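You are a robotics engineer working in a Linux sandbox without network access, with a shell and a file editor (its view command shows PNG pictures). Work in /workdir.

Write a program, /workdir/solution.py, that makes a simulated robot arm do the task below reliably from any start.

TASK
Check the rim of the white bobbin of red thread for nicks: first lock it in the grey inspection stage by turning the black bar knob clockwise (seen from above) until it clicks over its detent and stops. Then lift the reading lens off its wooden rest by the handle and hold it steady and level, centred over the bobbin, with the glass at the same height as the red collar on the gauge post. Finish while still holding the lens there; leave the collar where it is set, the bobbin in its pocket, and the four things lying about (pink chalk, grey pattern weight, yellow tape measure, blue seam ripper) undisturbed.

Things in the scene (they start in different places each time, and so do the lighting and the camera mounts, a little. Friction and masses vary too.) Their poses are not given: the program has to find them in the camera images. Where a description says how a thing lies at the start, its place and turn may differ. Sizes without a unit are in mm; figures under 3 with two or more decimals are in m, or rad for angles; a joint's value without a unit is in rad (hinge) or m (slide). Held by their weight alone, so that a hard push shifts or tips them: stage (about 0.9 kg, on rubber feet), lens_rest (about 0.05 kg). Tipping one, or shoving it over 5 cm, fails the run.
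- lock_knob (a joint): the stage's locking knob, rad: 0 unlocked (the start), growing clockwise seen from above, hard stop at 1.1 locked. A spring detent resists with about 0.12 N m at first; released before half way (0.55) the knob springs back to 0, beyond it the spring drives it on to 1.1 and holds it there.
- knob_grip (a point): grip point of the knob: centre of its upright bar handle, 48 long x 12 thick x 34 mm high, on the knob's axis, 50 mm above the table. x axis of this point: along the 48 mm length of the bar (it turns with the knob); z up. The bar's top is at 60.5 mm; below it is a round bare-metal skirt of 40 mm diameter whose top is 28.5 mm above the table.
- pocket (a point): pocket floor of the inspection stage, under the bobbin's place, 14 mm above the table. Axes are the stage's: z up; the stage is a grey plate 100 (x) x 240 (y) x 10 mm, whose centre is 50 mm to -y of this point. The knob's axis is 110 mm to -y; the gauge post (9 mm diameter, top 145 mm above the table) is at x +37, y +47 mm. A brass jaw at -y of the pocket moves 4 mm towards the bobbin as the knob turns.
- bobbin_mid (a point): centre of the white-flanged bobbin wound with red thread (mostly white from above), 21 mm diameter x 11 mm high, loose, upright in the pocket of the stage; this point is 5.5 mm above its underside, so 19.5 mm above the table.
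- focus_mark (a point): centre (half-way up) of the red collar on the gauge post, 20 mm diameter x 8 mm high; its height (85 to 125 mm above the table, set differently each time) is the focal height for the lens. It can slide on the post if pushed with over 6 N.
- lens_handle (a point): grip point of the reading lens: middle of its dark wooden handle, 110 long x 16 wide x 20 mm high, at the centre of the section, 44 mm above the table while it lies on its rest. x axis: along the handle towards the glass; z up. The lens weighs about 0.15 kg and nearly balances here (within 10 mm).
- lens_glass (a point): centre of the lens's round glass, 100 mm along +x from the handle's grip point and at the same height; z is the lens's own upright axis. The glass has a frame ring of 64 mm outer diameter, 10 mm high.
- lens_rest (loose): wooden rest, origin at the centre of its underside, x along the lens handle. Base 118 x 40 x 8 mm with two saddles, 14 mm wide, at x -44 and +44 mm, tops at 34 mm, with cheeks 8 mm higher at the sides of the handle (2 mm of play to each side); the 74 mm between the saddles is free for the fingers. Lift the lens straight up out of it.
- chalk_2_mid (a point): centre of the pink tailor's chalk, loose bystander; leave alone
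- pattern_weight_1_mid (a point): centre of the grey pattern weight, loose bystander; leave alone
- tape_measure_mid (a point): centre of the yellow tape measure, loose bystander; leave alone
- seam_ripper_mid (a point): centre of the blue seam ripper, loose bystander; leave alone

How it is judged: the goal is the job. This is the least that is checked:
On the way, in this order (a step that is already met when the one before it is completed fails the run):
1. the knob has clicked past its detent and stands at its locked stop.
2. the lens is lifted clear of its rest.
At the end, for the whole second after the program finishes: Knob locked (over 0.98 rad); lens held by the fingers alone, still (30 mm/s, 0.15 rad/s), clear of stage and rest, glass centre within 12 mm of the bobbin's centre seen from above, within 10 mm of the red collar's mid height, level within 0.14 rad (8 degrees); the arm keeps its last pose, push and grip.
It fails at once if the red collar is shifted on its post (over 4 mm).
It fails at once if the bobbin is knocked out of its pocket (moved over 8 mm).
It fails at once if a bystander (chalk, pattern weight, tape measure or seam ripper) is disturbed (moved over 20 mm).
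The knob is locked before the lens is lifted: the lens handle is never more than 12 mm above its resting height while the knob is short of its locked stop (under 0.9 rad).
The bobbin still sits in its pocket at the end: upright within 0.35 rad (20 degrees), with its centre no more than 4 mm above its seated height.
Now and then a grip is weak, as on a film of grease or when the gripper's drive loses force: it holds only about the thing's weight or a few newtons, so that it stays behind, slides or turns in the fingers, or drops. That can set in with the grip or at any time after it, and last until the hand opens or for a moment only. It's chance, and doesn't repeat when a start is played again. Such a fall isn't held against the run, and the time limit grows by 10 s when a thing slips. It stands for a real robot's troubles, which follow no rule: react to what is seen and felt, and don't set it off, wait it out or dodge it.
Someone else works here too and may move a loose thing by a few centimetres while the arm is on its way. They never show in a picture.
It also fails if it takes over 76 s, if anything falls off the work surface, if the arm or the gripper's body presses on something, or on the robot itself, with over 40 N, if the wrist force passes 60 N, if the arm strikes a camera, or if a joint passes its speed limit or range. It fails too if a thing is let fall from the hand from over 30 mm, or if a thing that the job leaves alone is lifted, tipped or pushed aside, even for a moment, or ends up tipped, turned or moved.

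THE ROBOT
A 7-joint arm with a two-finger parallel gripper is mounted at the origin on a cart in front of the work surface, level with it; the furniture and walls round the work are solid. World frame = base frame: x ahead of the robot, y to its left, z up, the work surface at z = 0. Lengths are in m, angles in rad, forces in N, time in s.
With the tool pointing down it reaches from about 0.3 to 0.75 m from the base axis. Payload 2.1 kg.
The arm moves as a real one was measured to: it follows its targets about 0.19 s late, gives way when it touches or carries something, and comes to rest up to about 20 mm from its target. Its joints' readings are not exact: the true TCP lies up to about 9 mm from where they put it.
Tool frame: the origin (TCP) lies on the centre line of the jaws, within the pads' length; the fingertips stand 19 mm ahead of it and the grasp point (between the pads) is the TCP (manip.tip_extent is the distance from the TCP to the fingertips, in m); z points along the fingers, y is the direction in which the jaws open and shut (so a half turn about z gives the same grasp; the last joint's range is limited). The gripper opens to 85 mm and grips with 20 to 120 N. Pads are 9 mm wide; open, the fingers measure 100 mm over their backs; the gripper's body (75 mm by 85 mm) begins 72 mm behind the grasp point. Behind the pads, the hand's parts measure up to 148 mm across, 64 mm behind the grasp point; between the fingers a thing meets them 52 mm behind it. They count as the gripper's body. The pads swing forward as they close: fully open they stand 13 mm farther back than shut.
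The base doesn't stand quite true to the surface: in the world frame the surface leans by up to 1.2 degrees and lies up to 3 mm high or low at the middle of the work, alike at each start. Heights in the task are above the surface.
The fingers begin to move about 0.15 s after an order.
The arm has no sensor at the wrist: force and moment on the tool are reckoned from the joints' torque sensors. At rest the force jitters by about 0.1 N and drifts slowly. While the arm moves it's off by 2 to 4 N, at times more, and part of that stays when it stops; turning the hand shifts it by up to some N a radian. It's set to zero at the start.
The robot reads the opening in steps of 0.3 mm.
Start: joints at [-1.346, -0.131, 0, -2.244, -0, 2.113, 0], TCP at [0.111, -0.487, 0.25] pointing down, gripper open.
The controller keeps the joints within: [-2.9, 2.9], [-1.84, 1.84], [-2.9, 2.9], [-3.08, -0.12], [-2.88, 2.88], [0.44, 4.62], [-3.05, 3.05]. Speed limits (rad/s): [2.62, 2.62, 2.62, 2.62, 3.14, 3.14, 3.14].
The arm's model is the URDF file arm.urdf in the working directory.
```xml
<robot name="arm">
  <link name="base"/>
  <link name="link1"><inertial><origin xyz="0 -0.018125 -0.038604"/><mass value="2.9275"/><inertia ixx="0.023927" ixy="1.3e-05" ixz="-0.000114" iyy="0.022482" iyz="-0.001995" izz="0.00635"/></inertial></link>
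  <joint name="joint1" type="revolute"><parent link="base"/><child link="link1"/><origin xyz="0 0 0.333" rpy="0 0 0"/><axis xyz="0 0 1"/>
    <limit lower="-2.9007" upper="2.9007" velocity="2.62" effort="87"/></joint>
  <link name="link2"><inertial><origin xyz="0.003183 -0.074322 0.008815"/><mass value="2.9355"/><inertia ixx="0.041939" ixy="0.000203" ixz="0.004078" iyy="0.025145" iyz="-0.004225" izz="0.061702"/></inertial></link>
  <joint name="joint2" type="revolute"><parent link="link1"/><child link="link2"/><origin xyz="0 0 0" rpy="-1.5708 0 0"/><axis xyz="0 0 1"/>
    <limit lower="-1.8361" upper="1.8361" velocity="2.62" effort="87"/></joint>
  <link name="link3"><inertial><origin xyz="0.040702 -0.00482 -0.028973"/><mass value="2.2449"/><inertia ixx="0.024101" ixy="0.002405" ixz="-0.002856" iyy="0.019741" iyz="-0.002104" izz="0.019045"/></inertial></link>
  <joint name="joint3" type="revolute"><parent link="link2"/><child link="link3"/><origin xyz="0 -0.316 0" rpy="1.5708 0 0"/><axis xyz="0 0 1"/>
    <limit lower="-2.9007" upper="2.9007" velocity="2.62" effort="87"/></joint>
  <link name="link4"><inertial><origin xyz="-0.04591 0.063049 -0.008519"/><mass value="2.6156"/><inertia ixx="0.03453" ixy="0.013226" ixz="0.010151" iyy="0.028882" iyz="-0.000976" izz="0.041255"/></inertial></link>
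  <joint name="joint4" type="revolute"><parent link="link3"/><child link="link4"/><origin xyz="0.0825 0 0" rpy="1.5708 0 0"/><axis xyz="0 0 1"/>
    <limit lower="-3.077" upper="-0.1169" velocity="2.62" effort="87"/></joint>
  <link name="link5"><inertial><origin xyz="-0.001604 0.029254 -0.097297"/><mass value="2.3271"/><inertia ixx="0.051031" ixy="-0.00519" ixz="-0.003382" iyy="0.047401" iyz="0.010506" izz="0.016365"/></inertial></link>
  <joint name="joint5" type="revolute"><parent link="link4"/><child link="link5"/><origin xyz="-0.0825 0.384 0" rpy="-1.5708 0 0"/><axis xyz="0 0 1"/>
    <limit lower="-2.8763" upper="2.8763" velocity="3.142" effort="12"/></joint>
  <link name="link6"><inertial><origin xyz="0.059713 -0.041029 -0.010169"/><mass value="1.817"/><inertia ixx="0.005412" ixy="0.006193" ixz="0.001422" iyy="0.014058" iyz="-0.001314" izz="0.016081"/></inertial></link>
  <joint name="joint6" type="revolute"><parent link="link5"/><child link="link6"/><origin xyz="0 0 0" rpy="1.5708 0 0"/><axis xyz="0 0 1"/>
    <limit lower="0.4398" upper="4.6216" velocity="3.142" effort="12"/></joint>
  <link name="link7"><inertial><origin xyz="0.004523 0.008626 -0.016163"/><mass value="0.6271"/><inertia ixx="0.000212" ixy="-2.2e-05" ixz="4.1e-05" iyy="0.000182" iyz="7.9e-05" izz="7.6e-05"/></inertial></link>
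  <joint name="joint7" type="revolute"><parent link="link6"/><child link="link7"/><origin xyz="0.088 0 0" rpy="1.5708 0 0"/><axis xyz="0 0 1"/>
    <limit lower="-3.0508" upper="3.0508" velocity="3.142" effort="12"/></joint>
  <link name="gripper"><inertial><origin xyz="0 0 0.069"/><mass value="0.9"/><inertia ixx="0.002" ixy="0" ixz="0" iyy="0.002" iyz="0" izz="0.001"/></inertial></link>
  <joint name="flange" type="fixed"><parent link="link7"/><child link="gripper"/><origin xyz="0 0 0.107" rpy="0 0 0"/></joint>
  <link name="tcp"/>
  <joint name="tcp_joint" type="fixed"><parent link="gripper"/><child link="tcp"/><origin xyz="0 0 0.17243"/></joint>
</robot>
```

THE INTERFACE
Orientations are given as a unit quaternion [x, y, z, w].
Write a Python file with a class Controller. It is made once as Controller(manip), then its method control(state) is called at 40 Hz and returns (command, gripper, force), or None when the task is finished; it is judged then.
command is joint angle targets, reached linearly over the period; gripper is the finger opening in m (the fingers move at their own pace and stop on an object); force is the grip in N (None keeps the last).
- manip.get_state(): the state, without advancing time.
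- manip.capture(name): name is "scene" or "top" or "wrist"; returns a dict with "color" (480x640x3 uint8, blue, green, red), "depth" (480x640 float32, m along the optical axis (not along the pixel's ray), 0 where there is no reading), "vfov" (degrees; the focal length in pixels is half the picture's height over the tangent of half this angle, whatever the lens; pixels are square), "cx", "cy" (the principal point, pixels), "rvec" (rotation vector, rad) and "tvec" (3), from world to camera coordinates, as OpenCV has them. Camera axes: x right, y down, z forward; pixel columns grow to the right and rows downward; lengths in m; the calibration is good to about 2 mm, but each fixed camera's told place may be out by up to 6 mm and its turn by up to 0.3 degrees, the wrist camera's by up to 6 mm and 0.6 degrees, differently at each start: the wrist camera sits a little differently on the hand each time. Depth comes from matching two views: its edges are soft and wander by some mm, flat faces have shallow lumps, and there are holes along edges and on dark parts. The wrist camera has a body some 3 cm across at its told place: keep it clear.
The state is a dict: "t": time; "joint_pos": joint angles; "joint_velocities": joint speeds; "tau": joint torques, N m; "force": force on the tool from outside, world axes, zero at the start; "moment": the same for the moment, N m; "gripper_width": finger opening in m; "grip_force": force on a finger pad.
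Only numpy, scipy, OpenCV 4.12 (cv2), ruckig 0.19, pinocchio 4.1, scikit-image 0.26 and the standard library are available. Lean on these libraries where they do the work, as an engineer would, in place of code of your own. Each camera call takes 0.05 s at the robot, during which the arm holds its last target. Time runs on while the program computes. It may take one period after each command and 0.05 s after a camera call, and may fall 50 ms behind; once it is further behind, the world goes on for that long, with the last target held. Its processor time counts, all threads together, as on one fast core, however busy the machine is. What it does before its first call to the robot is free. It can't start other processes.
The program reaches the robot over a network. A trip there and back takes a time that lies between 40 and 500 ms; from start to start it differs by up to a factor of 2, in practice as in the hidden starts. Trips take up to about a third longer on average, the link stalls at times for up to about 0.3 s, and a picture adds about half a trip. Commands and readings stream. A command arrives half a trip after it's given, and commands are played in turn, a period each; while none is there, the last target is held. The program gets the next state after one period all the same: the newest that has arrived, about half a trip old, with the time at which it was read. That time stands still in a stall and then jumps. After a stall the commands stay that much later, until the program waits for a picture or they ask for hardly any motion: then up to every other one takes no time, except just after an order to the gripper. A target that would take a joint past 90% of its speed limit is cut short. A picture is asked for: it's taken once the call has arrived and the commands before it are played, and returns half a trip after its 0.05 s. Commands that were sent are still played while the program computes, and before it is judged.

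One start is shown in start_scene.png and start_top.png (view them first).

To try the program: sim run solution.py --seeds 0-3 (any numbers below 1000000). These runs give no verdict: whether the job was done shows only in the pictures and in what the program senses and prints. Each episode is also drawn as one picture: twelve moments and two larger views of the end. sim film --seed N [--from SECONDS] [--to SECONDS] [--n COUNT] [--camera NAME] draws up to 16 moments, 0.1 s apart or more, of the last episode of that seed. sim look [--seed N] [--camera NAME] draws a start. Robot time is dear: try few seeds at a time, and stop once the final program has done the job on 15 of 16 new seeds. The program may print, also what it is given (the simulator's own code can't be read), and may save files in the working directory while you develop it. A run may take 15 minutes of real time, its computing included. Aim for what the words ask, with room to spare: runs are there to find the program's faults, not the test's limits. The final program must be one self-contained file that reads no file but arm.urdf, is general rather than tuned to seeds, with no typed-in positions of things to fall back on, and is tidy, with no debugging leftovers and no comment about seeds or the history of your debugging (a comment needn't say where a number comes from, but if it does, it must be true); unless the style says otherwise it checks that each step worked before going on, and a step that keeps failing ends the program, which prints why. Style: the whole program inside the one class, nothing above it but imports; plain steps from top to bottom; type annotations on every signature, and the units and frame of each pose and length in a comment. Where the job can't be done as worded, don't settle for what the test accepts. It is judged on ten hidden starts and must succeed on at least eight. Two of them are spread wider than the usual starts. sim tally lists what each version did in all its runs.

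```bash
cd /workdir; ls -la; sim --help; sim run --help; sim look --help; sim film --help; nproc; python -V
```

View /workdir/start_scene.png

View /workdir/start_top.png

```text
total 892
drwxr-xr-x  3 agent agent   4096 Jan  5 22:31 .
drwxr-xr-x 23 root  root    4096 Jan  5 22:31 ..
-rw-r--r--  1 agent agent   3549 Jan  1  1970 arm.urdf
drwxr-xr-x  2 agent agent   4096 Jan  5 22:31 pics
-rw-r--r--  1 agent agent 433255 Jan  1  1970 start_scene.png
-rw-r--r--  1 agent agent 461152 Jan  1  1970 start_top.png
usage: sim [-h] {run,look,film,tally} ...

positional arguments:
  {run,look,film,tally}

options:
  -h, --help            show this help message and exit
usage: sim run [-h] [--seeds SEEDS] [--film] program

positional arguments:
  program

options:
  -h, --help     show this help message and exit
  --seeds SEEDS
  --film
usage: sim look [-h] [--seed SEED] [--camera CAMERA]

options:
  -h, --help       show this help message and exit
  --seed SEED
  --camera CAMERA
usage: sim film [-h] [--seed SEED] [--from START] [--to STOP] [--n N]
                [--camera CAMERA]

options:
  -h, --help       show this help message and exit
  --seed SEED
  --from START
  --to STOP
  --n N
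  --camera CAMERA
4
Python 3.13.15
```

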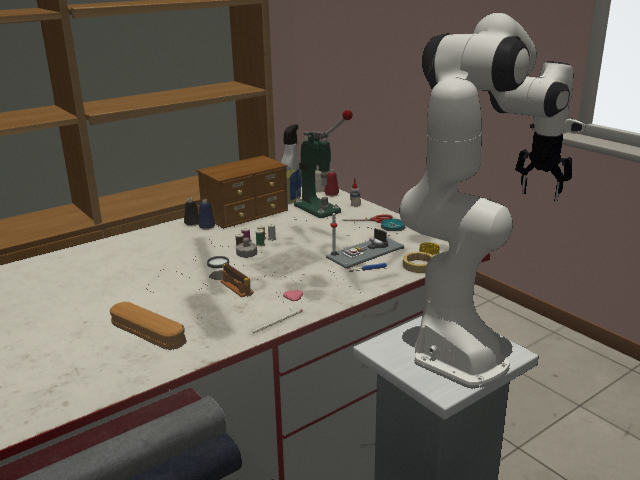

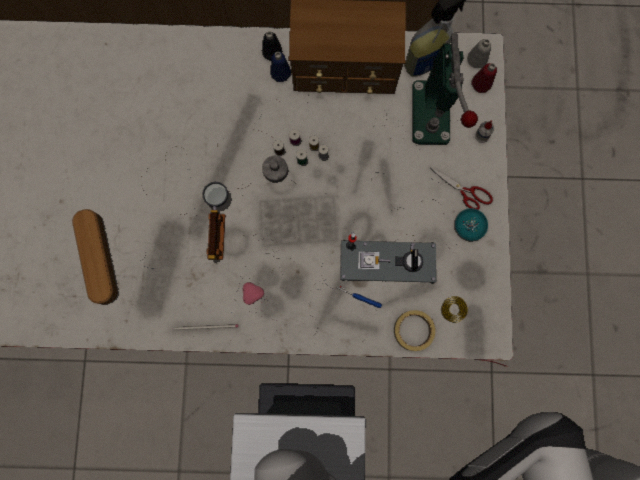

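```bash
cd /workdir; for s in 1 2 3 4 5 6 7 8 9 10 11 12; do sim look --seed $s --camera top; done; sim look --seed 1 --camera wrist; ls pics; sim tally
```

```text
picture: /workdir/pics/look_1.png
picture: /workdir/pics/look_2.png
picture: /workdir/pics/look_3.png
picture: /workdir/pics/look_4.png
picture: /workdir/pics/look_5.png
picture: /workdir/pics/look_6.png
picture: /workdir/pics/look_7.png
picture: /workdir/pics/look_8.png
picture: /workdir/pics/look_9.png
picture: /workdir/pics/look_10.png
picture: /workdir/pics/look_11.png
picture: /workdir/pics/look_12.png
picture: /workdir/pics/look_13.png
look_1.png
look_10.png
look_11.png
look_12.png
look_13.png
look_2.png
look_3.png
look_4.png
look_5.png
look_6.png
look_7.png
look_8.png
look_9.png
no runs yet
```

```bash
cd /workdir; python -c "
import cv2,numpy as np
ims=[cv2.imread(f'pics/look_{i}.png') for i in range(1,13)]
print(ims[0].shape)
ims=[i[40:400,80:560] for i in ims]
cv2.imwrite('m.png',np.vstack([np.hstack(ims[i*3:i*3+3]) for i in range(4)]))"
```

View /workdir/m.png

View /workdir/pics/look_13.png

```text
(480, 640, 3)
```

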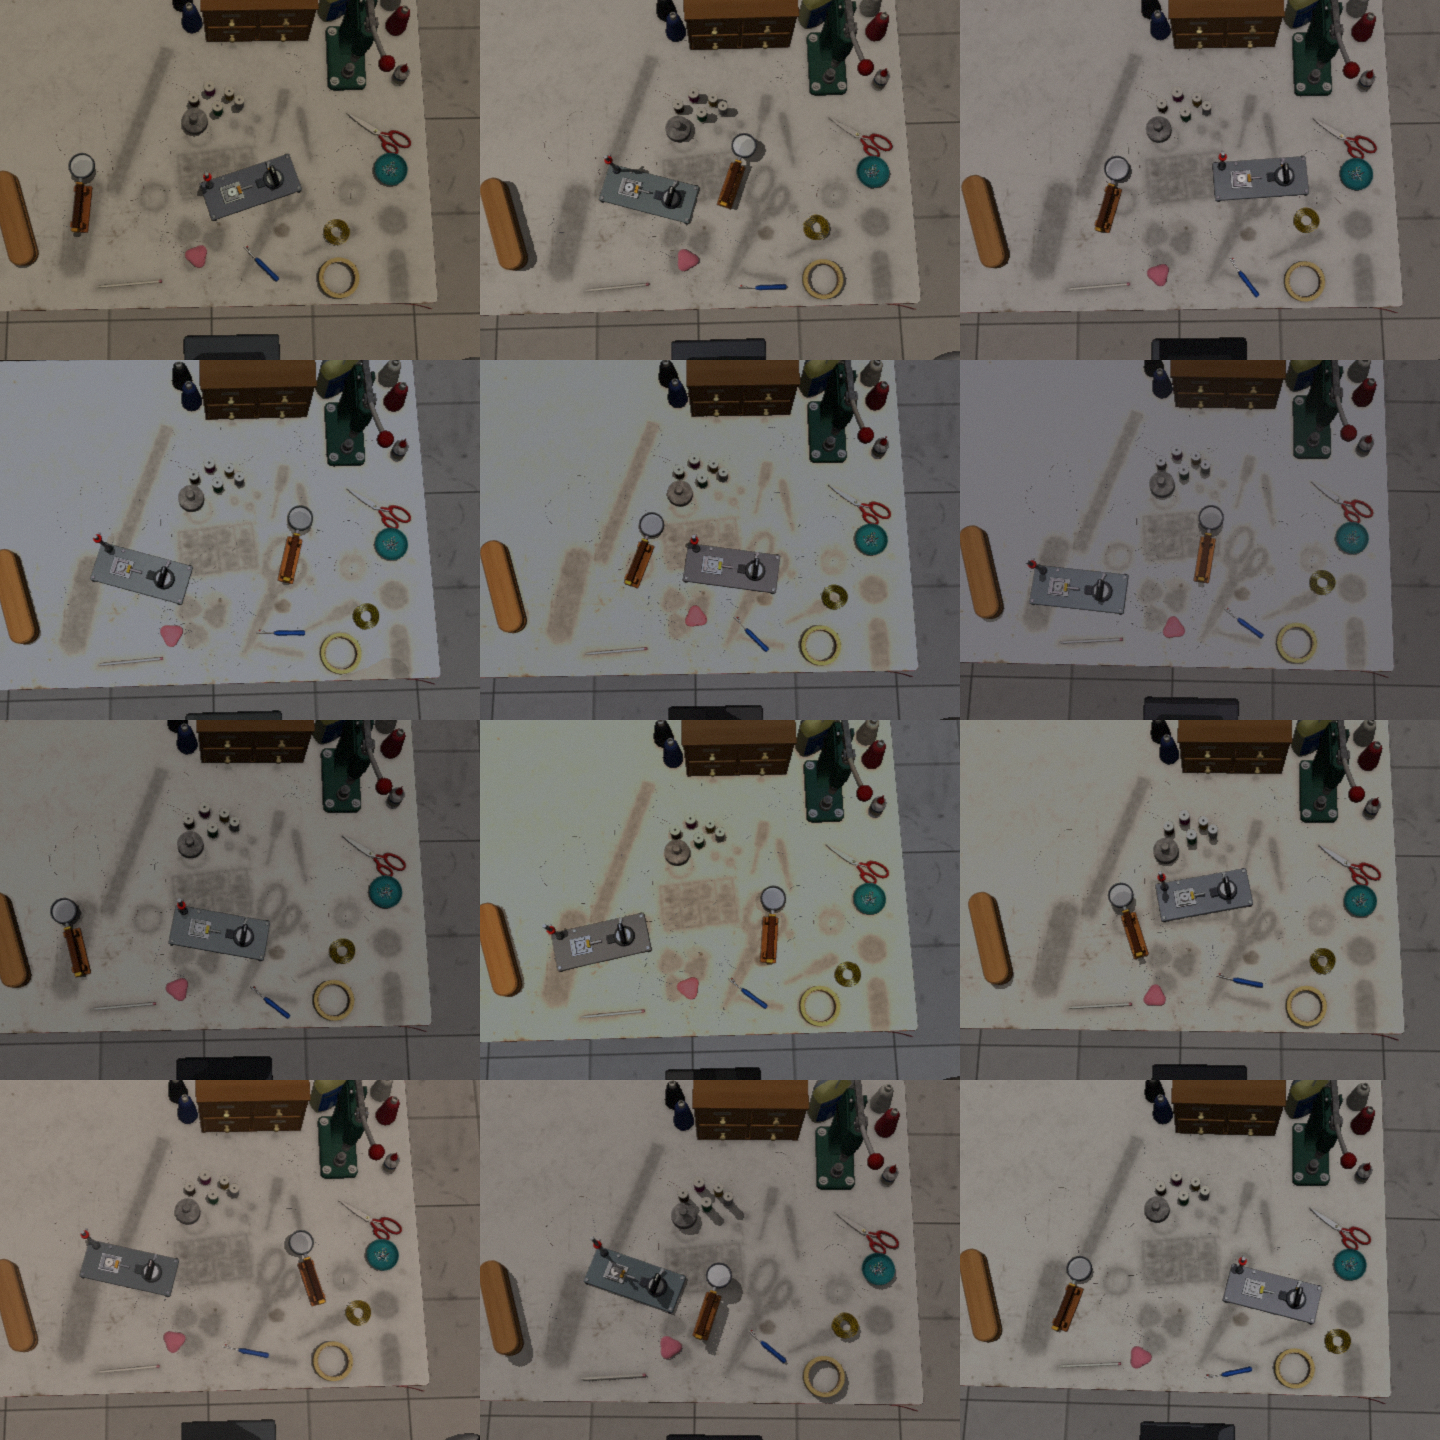

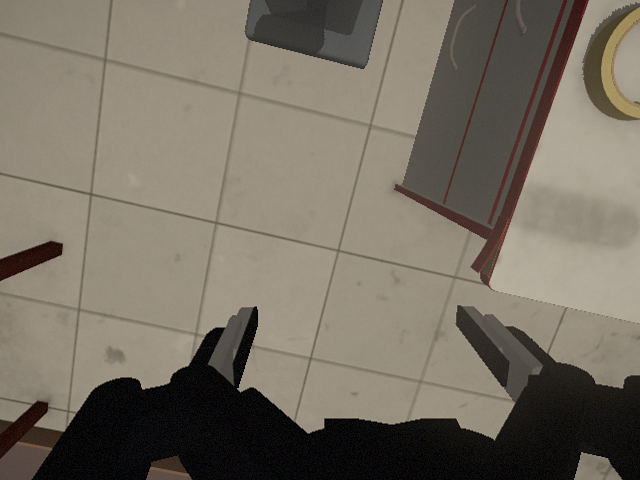

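```bash
cd /workdir; mkdir -p data; cat > probe0.py <<'E'
import pickle, time, numpy as np
class Controller:
    def __init__(s, manip):
        s.m=manip
    def control(s, st):
        print([a for a in dir(s.m) if not a.startswith('_')], s.m.tip_extent)
        d={'st':st}
        for n in ['top','scene','wrist']:
            d[n]=s.m.capture(n); print(n, s.m.get_state()['t'])
        d['top2']=s.m.capture('top'); d['wrist2']=s.m.capture('wrist')
        print(st)
        pickle.dump(d,open(f'data/p0_{time.time_ns()}.pkl','wb'))
        return None
E
time sim run probe0.py --seeds 6-8; ls data
```

```text
seed 6: ran (2.73 s)
  peaks (forces smoothed over 0.04 s; joint_speed as a share of its limit): {'wrist_N': 0.04, 'joint_speed': 0.0}
  printed:
    ['PlanningError', 'capture', 'get_state', 'tip_extent'] 0.019
    top 0.175
    scene 0.4083
    wrist 0.6583
    {'t': 0.0, 'joint_pos': array([-1.34600484e+00, -1.27924966e-01,  1.20076218e-06, -2.24321056e+00,
           -6.10600769e-06,  2.11275232e+00, -1.13916651e-06]), 'joint_velocities': array([ 0.00011146, -0.00150884, -0.00108193,  0.00102082,  0.00065189,
           -0.00067715,  0.00113756]), 'tau': array([ -0.18560669, -26.85309095,  -0.33510749,  23.34029139,
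             0.67734422,   2.43262655,  -0.06701767]), 'force': array([0., 0., 0.]), 'moment': array([0.00521296, 0.00189705, 0.0024178 ]), 'grip_force': 0.0, 'gripper_width': 0.085424}
seed 7: ran (2.2 s)
  peaks (forces smoothed over 0.04 s; joint_speed as a share of its limit): {'wrist_N': 0.04, 'joint_speed': 0.0}
  printed:
    ['PlanningError', 'capture', 'get_state', 'tip_extent'] 0.019
    top 0.1417
    scene 0.3167
    wrist 0.5
    {'t': 0.0, 'joint_pos': array([-1.34600297e+00, -1.27918533e-01,  1.11805965e-07, -2.24321812e+00,
            2.26020450e-06,  2.11274130e+00, -1.40780988e-06]), 'joint_velocities': array([ 3.49527219e-05,  7.51055386e-04,  3.13961730e-03, -2.24944681e-03,
            1.26292028e-03,  1.74015244e-03, -6.00245157e-04]), 'tau': array([ -0.18081032, -26.8617579 ,  -0.34435066,  23.34543438,
             0.68039425,   2.4234256 ,  -0.06264196]), 'force': array([0., 0., 0.]), 'moment': array([-0.00636332,  0.00426142,  0.01154446]), 'grip_force': 0.0, 'gripper_width': 0.085424}
seed 8: ran (2.53 s)
  peaks (forces smoothed over 0.04 s; joint_speed as a share of its limit): {'wrist_N': 0.04, 'joint_speed': 0.0}
  printed:
    ['PlanningError', 'capture', 'get_state', 'tip_extent'] 0.019
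    top 0.1917
    scene 0.45
    wrist 0.675
    {'t': 0.0, 'joint_pos': array([-1.34599895e+00, -1.27922048e-01, -7.90885247e-06, -2.24320491e+00,
            5.76239609e-06,  2.11275392e+00,  3.52256903e-06]), 'joint_velocities': array([ 1.51892700e-05,  4.70278626e-04,  1.68355177e-04,  7.69195190e-04,
            9.40664085e-04, -2.40136283e-03, -2.38455492e-03]), 'tau': array([ -0.18096309, -26.86302492,  -0.33912418,  23.33353626,
             0.68455107,   2.43028877,  -0.06786912]), 'force': array([0., 0., 0.]), 'moment': array([-0.00130344,  0.00701064, -0.00745598]), 'grip_force': 0.0, 'gripper_width': 0.085424}
3 run
p0_1799188394047549760.pkl
p0_1799188394087685628.pkl
p0_1799188394486861824.pkl

real	0m6.354s
user	0m0.015s
sys	0m0.011s
```

```bash
cd /workdir; cat > util.py <<'E'
import pickle,glob,cv2,numpy as np,pinocchio as pin
np.set_printoptions(precision=4,suppress=True,linewidth=160)
M=pin.buildModelFromUrdf('arm.urdf');D=M.createData();F=M.getFrameId('tcp')
def fk(q):
    pin.framesForwardKinematics(M,D,np.array(q));return D.oMf[F].homogeneous.copy()
def camT(c):
    R=cv2.Rodrigues(np.array(c['rvec'],float))[0];T=np.eye(4);T[:3,:3]=R.T;T[:3,3]=-R.T@np.ravel(c['tvec']);return T
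def cloud(c,T=None):
    f=240/np.tan(np.radians(c['vfov'])/2);v,u=np.mgrid[:480,:640];z=c['depth']
    P=np.stack([(u-c['cx'])/f*z,(v-c['cy'])/f*z,z],-1)
    if T is None:T=camT(c)
    return P@T[:3,:3].T+T[:3,3]
def hv(c,lo=-.01,hi=.08):
    z=cloud(c)[...,2];im=cv2.applyColorMap(np.uint8(np.clip((z-lo)/(hi-lo),0,1)*255),cv2.COLORMAP_TURBO);im[c['depth']==0]=0;return im
E
python -c "
from util import *
rows=[]
for f in sorted(glob.glob('data/p0*')):
    d=pickle.load(open(f,'rb'))
    for n in ['top','scene','wrist']:
        c=d[n];print(n,c['vfov'],c['cx'],c['cy'],camT(c)[:3,3],camT(c)[:3,2])
    print(np.linalg.inv(fk(d['st']['joint_pos']))@camT(d['wrist']))
    c=d['top'];r=lambda i:cv2.resize(i[120:360,120:440],None,fx=2,fy=2,interpolation=0)
    w=d['wrist'];dz=cv2.applyColorMap(np.uint8(np.clip(w['depth']/.25,0,1)*255),cv2.COLORMAP_TURBO)
    rows.append(np.hstack([r(c['color']),r(hv(c)),dz]))
print(fk(d['st']['joint_pos']))
cv2.imwrite('m.png',np.vstack(rows))"; python -c "import matplotlib"
```

View /workdir/m.png

```text
top 46.50685391533263 322.72601145467746 246.62951005793332 [ 0.2925 -0.0261  1.4047] [ 0.1917 -0.0127 -0.9814]
scene 40.22301701789564 322.52883023234193 233.6694486669114 [-0.8866  1.0122  0.8924] [ 0.7437 -0.5383 -0.3964]
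wrist 62.2544016531138 317.64040243820875 240.72485227246906 [ 0.0742 -0.4228  0.4013] [ 0.0562 -0.2463 -0.9676]
[[-0.0002  0.9669  0.2551 -0.0717]
 [-1.     -0.0002  0.0001  0.0219]
 [ 0.0002 -0.2551  0.9669 -0.1521]
 [ 0.      0.      0.      1.    ]]
top 46.50685391533263 322.72601145467746 246.62951005793332 [ 0.3185 -0.022   1.3832] [ 0.1642 -0.0252 -0.9861]
scene 40.22301701789564 322.52883023234193 233.6694486669114 [-0.8855  0.9995  0.8691] [ 0.7424 -0.5436 -0.3916]
wrist 62.2544016531138 317.64040243820875 240.72485227246906 [ 0.0742 -0.4228  0.4012] [ 0.0562 -0.2463 -0.9676]
[[-0.0002  0.9669  0.2551 -0.0717]
 [-1.     -0.0002  0.0001  0.0219]
 [ 0.0002 -0.2551  0.9669 -0.1521]
 [ 0.      0.      0.      1.    ]]
top 46.50685391533263 322.72601145467746 246.62951005793332 [ 0.3014 -0.0513  1.4138] [ 0.1728  0.0068 -0.9849]
scene 40.22301701789564 322.52883023234193 233.6694486669114 [-0.854   1.0206  0.8978] [ 0.7341 -0.5435 -0.4071]
wrist 62.2544016531138 317.64040243820875 240.72485227246906 [ 0.0742 -0.4228  0.4012] [ 0.0562 -0.2463 -0.9676]
[[-0.0002  0.9669  0.2551 -0.0717]
 [-1.     -0.0002  0.0001  0.0219]
 [ 0.0001 -0.2551  0.9669 -0.1521]
 [ 0.      0.      0.      1.    ]]
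[[ 0.2229 -0.9748 -0.0006  0.1115]
 [-0.9748 -0.2229  0.0025 -0.4874]
 [-0.0025 -0.     -1.      0.249 ]
 [ 0.      0.      0.      1.    ]]
Traceback (most recent call last):
  File "<string>", line 1, in <module>
    import matplotlib
ModuleNotFoundError: No module named 'matplotlib'
```

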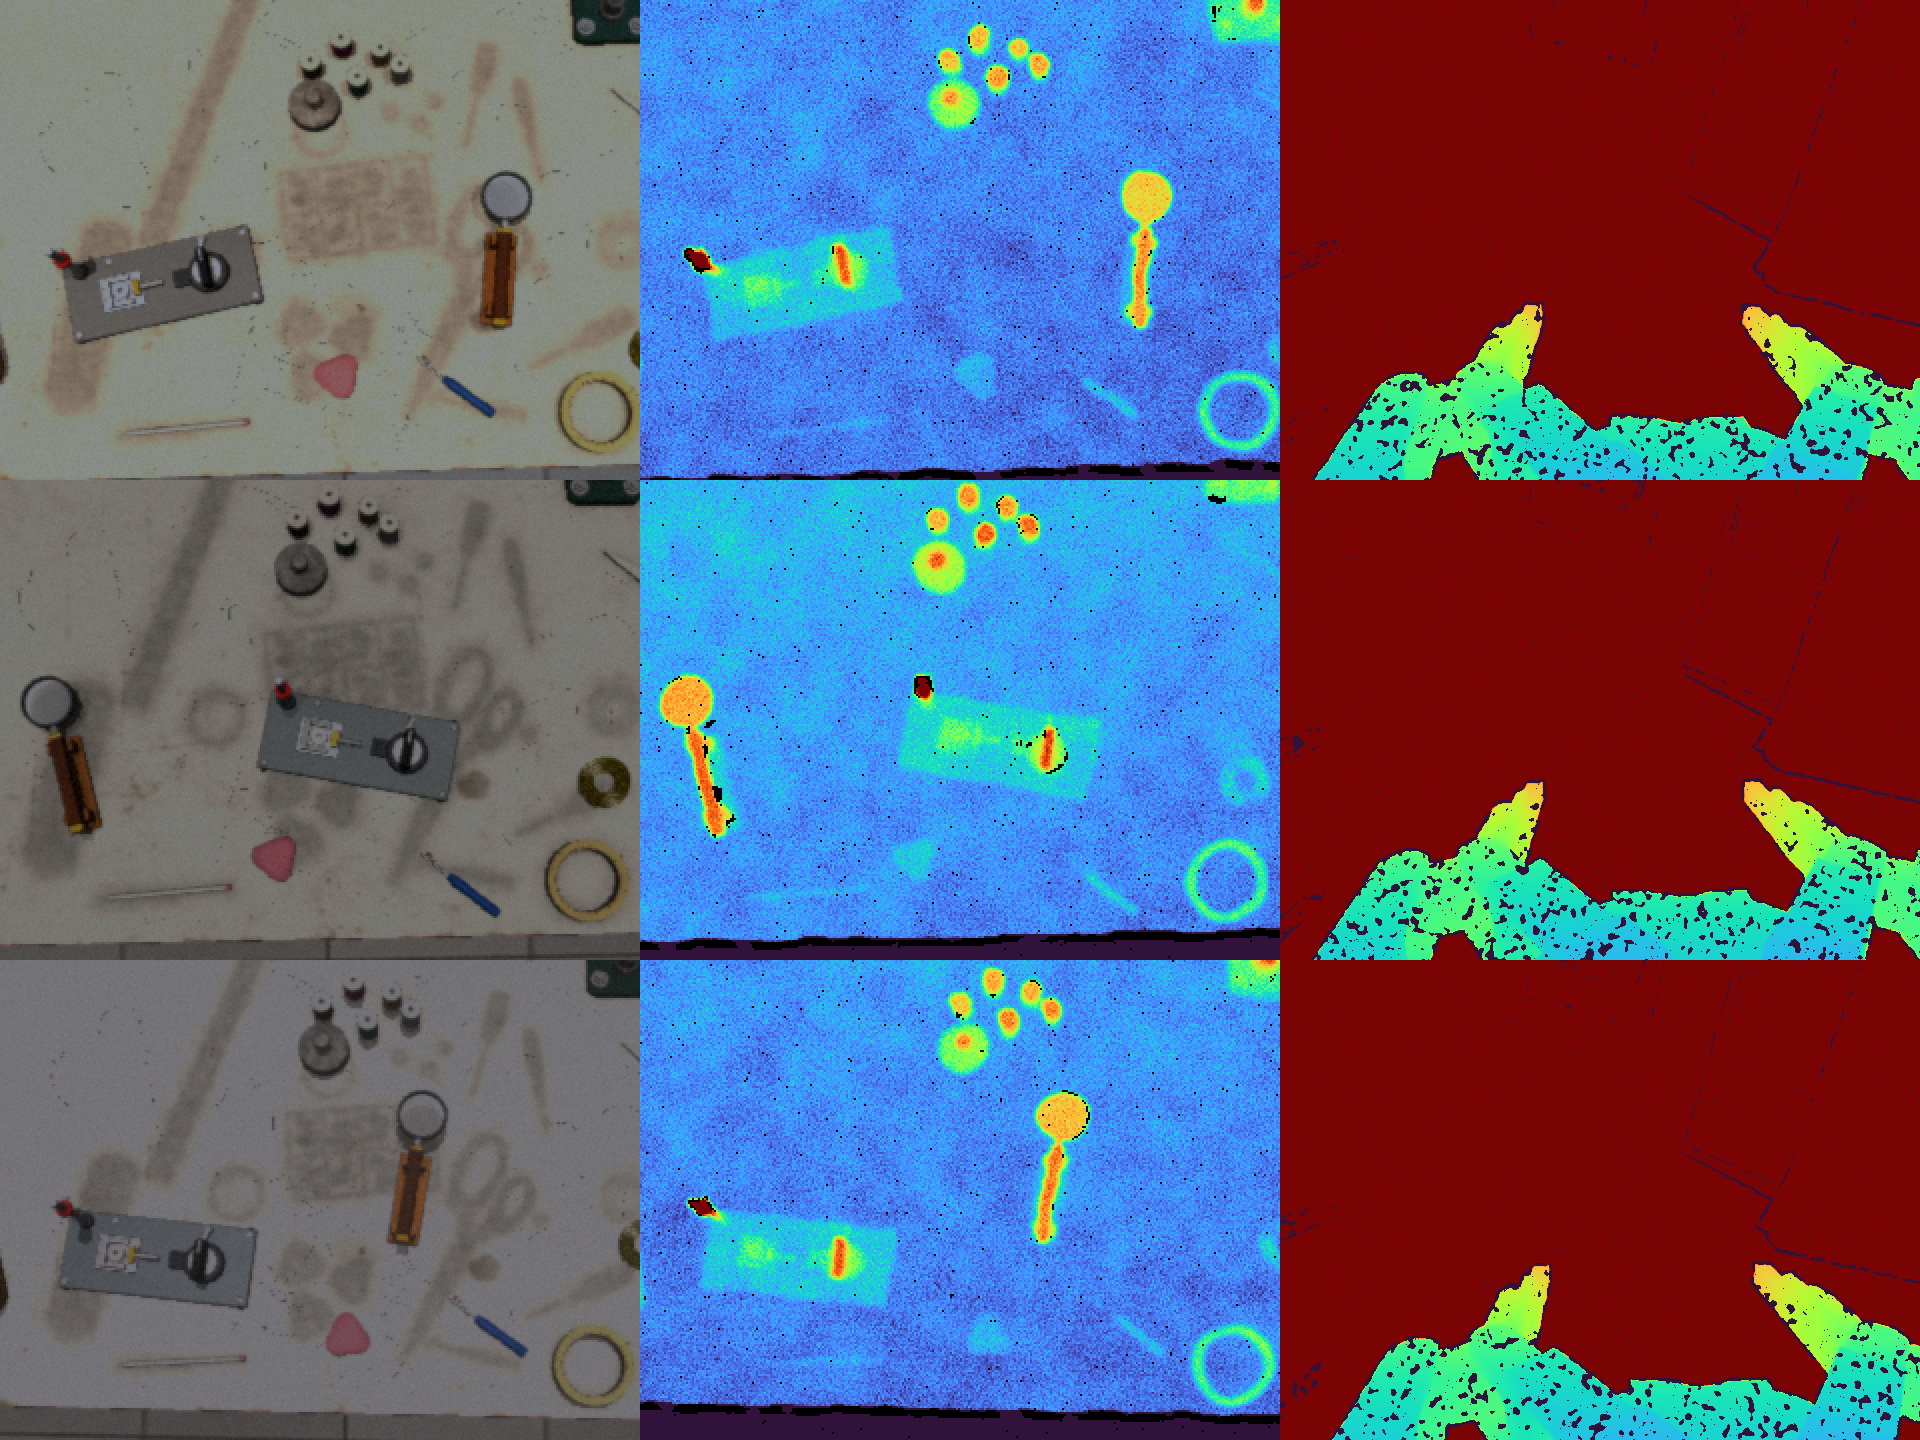

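```bash
cd /workdir; cat > a.py <<'E'
from util import *
rows=[]
for f in sorted(glob.glob('data/p0*')):
    d=pickle.load(open(f,'rb'));w=d['wrist']
    T=np.linalg.inv(fk(d['st']['joint_pos']))@camT(w)
    P=cloud(w,T);ok=(w['depth']>0)&(w['depth']<.25)
    p=P[ok];col=w['color'][ok]
    ims=[]
    for a,b in[(1,2),(0,2)]:
        im=np.full((480,780 if a else 300,3),255,np.uint8)
        u=(p[:,a]*6000+im.shape[1]/2).astype(int);v=(p[:,b]*6000+380).astype(int);k=(u>=0)&(u<im.shape[1])&(v>=0)&(v<480)
        for x in np.arange(-.1,.1,.01):
            cv2.line(im,(int(x*6000+im.shape[1]/2),0),(int(x*6000+im.shape[1]/2),480),(255,200,200) if abs(x)>1e-6 else (0,0,255));cv2.line(im,(0,int(x*6000+380)),(900,int(x*6000+380)),(255,200,200)if abs(x)>1e-6 else (0,0,255))
        for uu,vv,c in zip(u[k],v[k],col[k]):cv2.circle(im,(int(uu),int(vv)),1,c.tolist(),-1)
        ims.append(im)
    g=lambda i:cv2.resize(np.uint8(np.clip(i*1.8,0,255)),None,fx=4,fy=4,interpolation=0)
    rows.append(np.hstack(ims+[g(w['color'][290:410,180:280]),g(w['color'][290:410,450:550])]))
    P=cloud(d['top']);k=(P[...,0]>.3)&(P[...,0]<.8)&(abs(P[...,1])<.45)&(abs(P[...,2])<.025)&(d['top']['depth']>0);p=P[k]
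    A=np.c_[p[:,:2]-[.5,0],np.ones(len(p))];kk=np.ones(len(p),bool)
    for t in(.01,.006,.005):
        c=np.linalg.lstsq(A[kk],p[kk,2],rcond=None)[0];kk=abs(A@c-p[:,2])<t
    print(c,np.std((A@c-p[:,2])[kk]), np.std((d['top']['depth']-d['top2']['depth'])[k&(d['top2']['depth']>0)]))
cv2.imwrite('m.png',np.vstack(rows))
E
python a.py
```

View /workdir/m.png

```text
[0.0061 0.0027 0.0042] 0.0024787199248567236 0.004506658
[0.011  0.0027 0.0075] 0.0024655234513349055 0.0043842974
[ 0.009  -0.0003  0.0049] 0.002500537583492359 0.004593191
```

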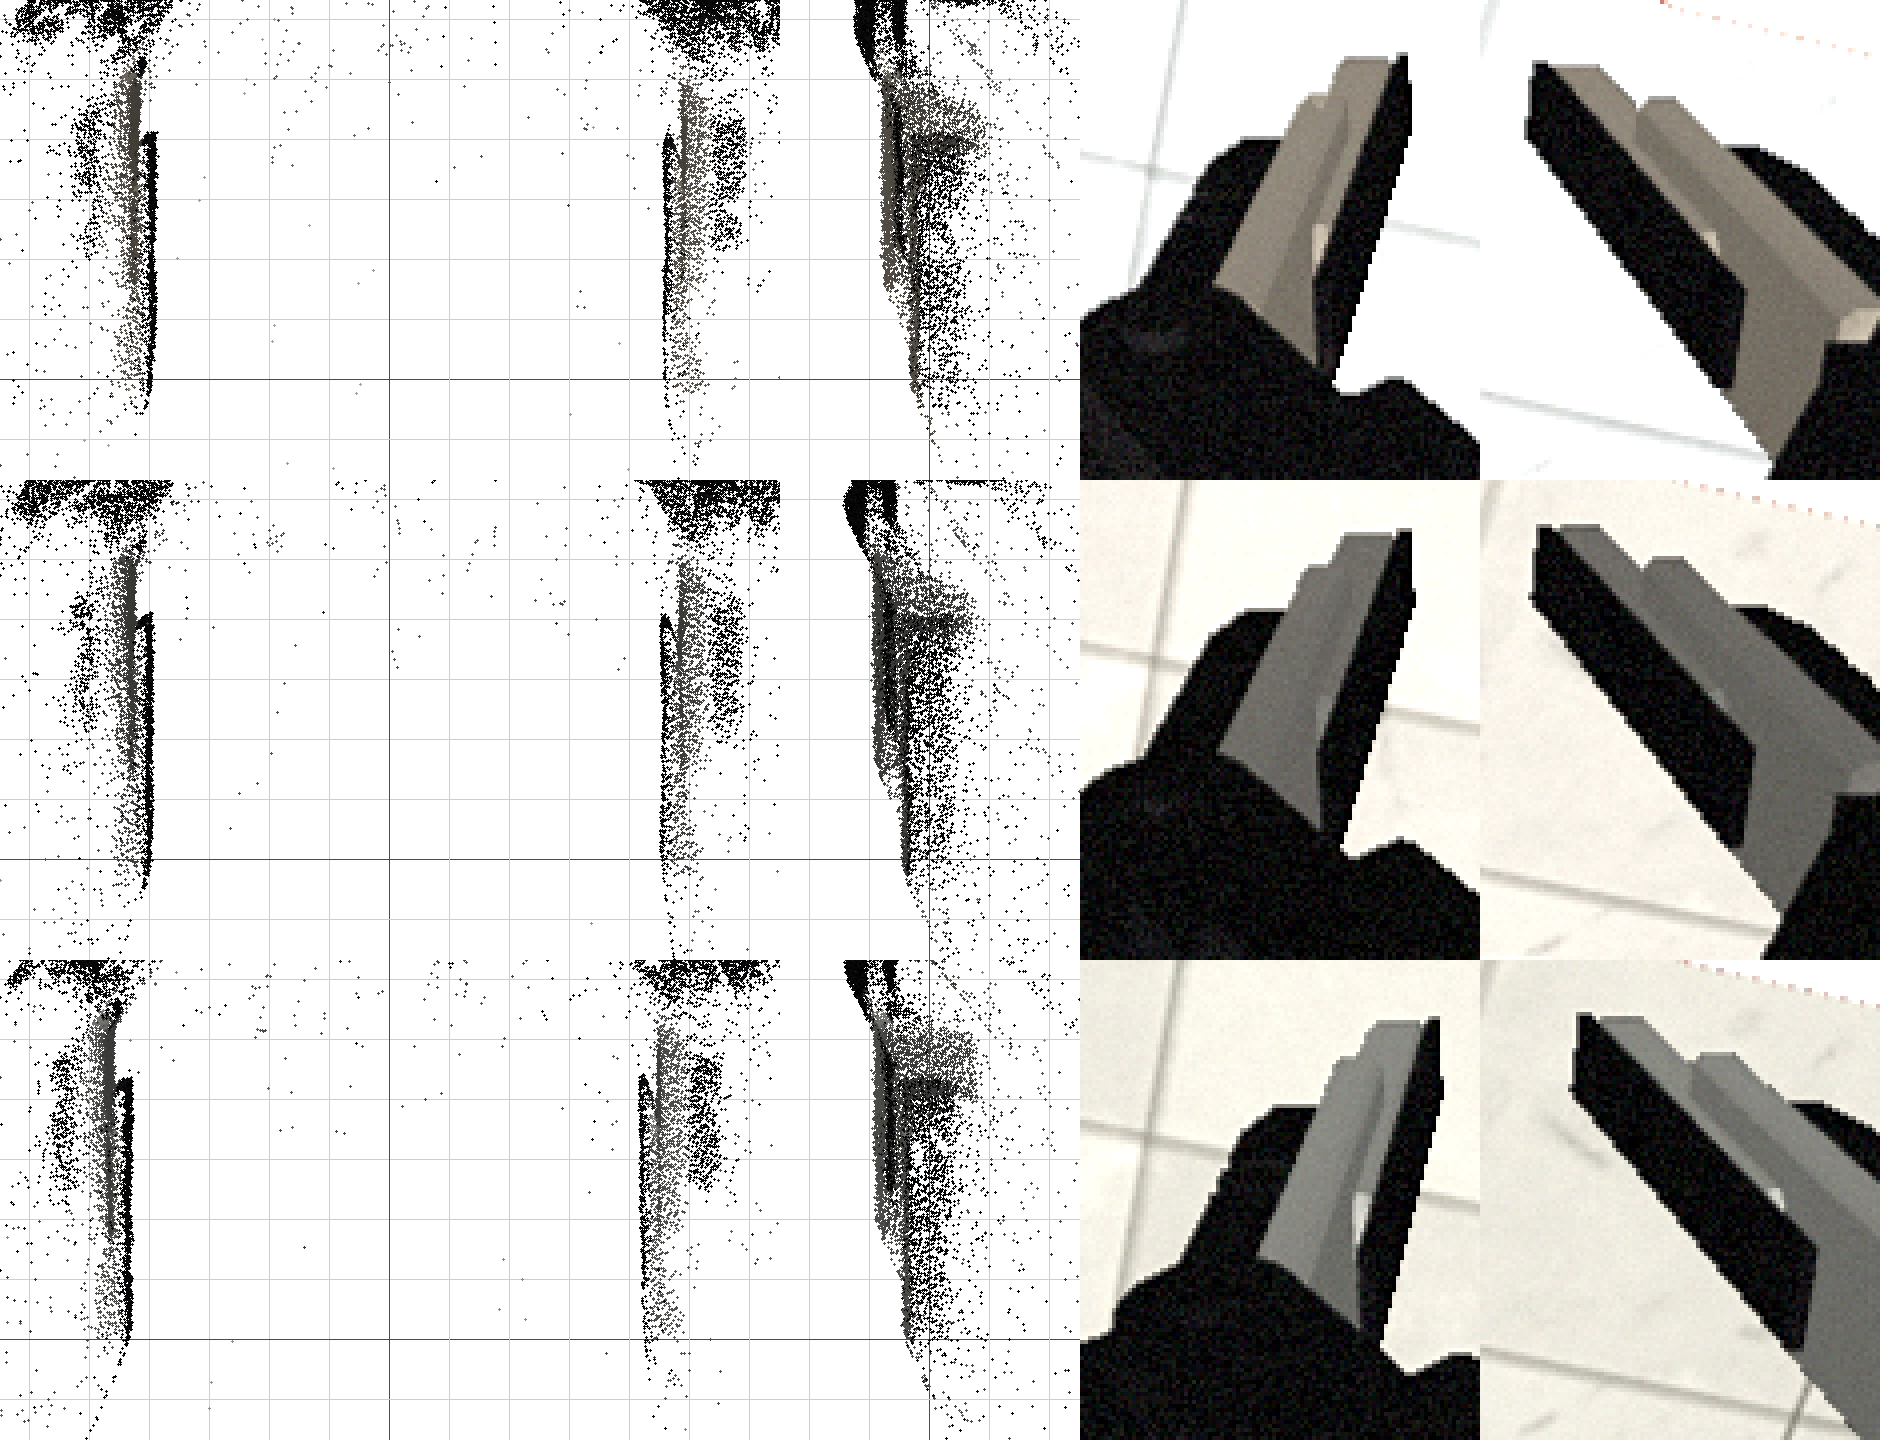

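```bash
cd /workdir; cat > probe1.py <<'E'
import pickle, time, numpy as np, cv2, pinocchio as pin, ruckig
from scipy.spatial.transform import Rotation as Rot
class Controller:
    def __init__(s, manip):
        s.m=manip; s.M=pin.buildModelFromUrdf('arm.urdf'); s.D=s.M.createData(); s.F=s.M.getFrameId('tcp')
        s.g=s.run(); s.log=[]; s.pics=[]; s.w=.085; s.bias=np.zeros(7)
    def control(s, st):
        s.st=st
        try: next(s.g)
        except StopIteration:
            pickle.dump((s.log,s.pics),open(f'data/p1_{time.time_ns()}.pkl','wb')); return None
        s.log.append((st,s.q.copy(),s.bias.copy(),s.w))
        return s.q+s.bias,s.w,40
    def cap(s,n):
        c=s.m.capture(n); s.pics.append((n,c,s.m.get_state())); return c
    def ik(s,p):
        R=Rot.from_euler('xz',[np.pi,p[3]]).as_matrix(); q=s.q.copy()
        for i in range(4):
            J=pin.computeFrameJacobian(s.M,s.D,q,s.F,pin.LOCAL_WORLD_ALIGNED); pin.framesForwardKinematics(s.M,s.D,q); T=s.D.oMf[s.F]
            e=np.r_[p[:3]-T.translation,pin.log3(R@T.rotation.T)]; k=[0,1,3,4,5,6]
            q[k]+=np.linalg.solve(J[:,k],e)
        return q
    def move(s,p,v=.4,a=1.):
        i=ruckig.InputParameter(4); i.current_position=list(s.p); i.target_position=list(p)
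        i.max_velocity=[v]*3+[1.2]; i.max_acceleration=[a]*3+[3]; i.max_jerk=[6]*3+[20]
        t=ruckig.Trajectory(4); ruckig.Ruckig(4).calculate(i,t)
        for x in np.arange(.025,t.duration+.025,.025):
            s.p=np.array(t.at_time(min(x,t.duration))[0]); s.q=s.ik(s.p); yield
    def wait(s,T,gain=0):
        for i in range(int(T*40)):
            s.bias+=gain*.025*(s.q-s.st['joint_pos']); yield
    def find(s,c):
        f=240/np.tan(np.radians(c['vfov'])/2);v,u=np.mgrid[:480,:640];z=c['depth']
        P=np.stack([(u-c['cx'])/f*z,(v-c['cy'])/f*z,z],-1)[z>0]; P=(P-np.ravel(c['tvec']))@cv2.Rodrigues(np.array(c['rvec']))[0]
        P=P[(P[:,0]>.3)&(P[:,0]<.8)&(abs(P[:,1])<.5)]
        A=np.c_[P[:,:2],np.ones(len(P))];k=abs(P[:,2])<.025
        for t in(.01,.006,.005):
            pl=np.linalg.lstsq(A[k],P[k,2],rcond=None)[0];k=abs(A@pl-P[:,2])<t
        h=np.clip(P[:,2]-A@pl,0,.07); ij=((P[:,:2]-[.3,-.5])/.004).astype(int); n=ij[:,0]*250+ij[:,1]
        H=(np.bincount(n,h,125*250)/np.maximum(1,np.bincount(n,None,125*250))).reshape(125,250).astype('f4')
        H=np.pad(H,40); out=[]
        for kind in 'sl':
            best=(-9,)
            for a in np.radians(np.arange(-60,60,3)):
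                X,Y=np.mgrid[-40:41,-40:41]*.004; x=X*np.cos(a)+Y*np.sin(a); y=-X*np.sin(a)+Y*np.cos(a); T=np.zeros(x.shape,'f4')
                if kind=='s':
                    T[(abs(x)<.05)&(abs(y+.05)<.12)]=.01; T[np.hypot(x,y)<.018]=.02; T[np.hypot(x,y+.11)<.02]=.028; T[(abs(x)<.024)&(abs(y+.11)<.006)]=.06; T[np.hypot(x-.037,y-.047)<.01]=.07
                    m=(abs(x)<.06)&(abs(y+.05)<.13)
                else:
                    T[(abs(x)<.06)&(abs(y)<.008)]=.054; T[np.hypot(x-.1,y)<.032]=.048; m=((abs(x)<.07)&(abs(y)<.03))|(np.hypot(x-.1,y)<.045)
                m=m.astype('f4'); S=(2*cv2.matchTemplate(H,T,cv2.TM_CCORR)-cv2.matchTemplate(H*H,m,cv2.TM_CCORR))/(T*T).sum()
                i,j=np.unravel_index(S.argmax(),S.shape); best=max(best,(S[i,j],.302+i*.004,-.498+j*.004,a))
            print(kind,np.round(best,3)); out.append(np.array(best[1:]))
        return out
    def run(s):
        s.q=s.st['joint_pos'].copy(); pin.framesForwardKinematics(s.M,s.D,s.q); T=s.D.oMf[s.F]
        s.p=np.r_[T.translation,np.arctan2(T.rotation[1,0],T.rotation[0,0])]
        S,L=s.find(s.cap('top')); s.cap('wrist'); s.cap('scene')
        at=lambda o,x,y,z,a=0:np.array([o[0]+x*np.cos(o[2])-y*np.sin(o[2]),o[1]+x*np.sin(o[2])+y*np.cos(o[2]),z,o[2]+a])
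        for p,w,look in [(at(S,.02,-.03,.2),.085,1),(at(S,0,-.11,.11),.045,1),(at(S,0,-.11,.11,-1.1),.045,1),(at(S,0,-.11,.2),.045,0),(at(L,.06,0,.2),.045,1),(at(L,0,0,.1),.045,1),(at(L,0,0,.2),.016,0),(at(S,-.13,0,.2),.016,0),(at(S,-.13,0,.11),.016,1),(at(S,-.1,0,.09),.016,1)]:
            s.w=w; yield from s.move(p)
            if look:
                yield from s.wait(.8); yield from s.wait(1.5,2.); s.cap('wrist')
        s.cap('top'); s.cap('scene')
E
sim run probe1.py --seeds 7-8
```

```text
seed 7: ran (31.53 s, 0.15 s of it while the program computed)
  peaks (forces smoothed over 0.04 s; joint_speed as a share of its limit): {'wrist_N': 4.03, 'joint_speed': 0.52}
  printed:
    s [ 0.833  0.542  0.05  -0.209]
    l [0.759 0.49  0.354 0.262]
seed 8: ran (33.17 s, 0.13 s of it while the program computed)
  peaks (forces smoothed over 0.04 s; joint_speed as a share of its limit): {'wrist_N': 3.38, 'joint_speed': 0.49}
  printed:
    s [0.791 0.526 0.314 0.209]
    l [ 0.78   0.53  -0.162 -0.105]
seed 7 drawn, picture: /workdir/pics/film_5_7.png
seed 8 drawn, picture: /workdir/pics/film_5_8.png
2 run
```

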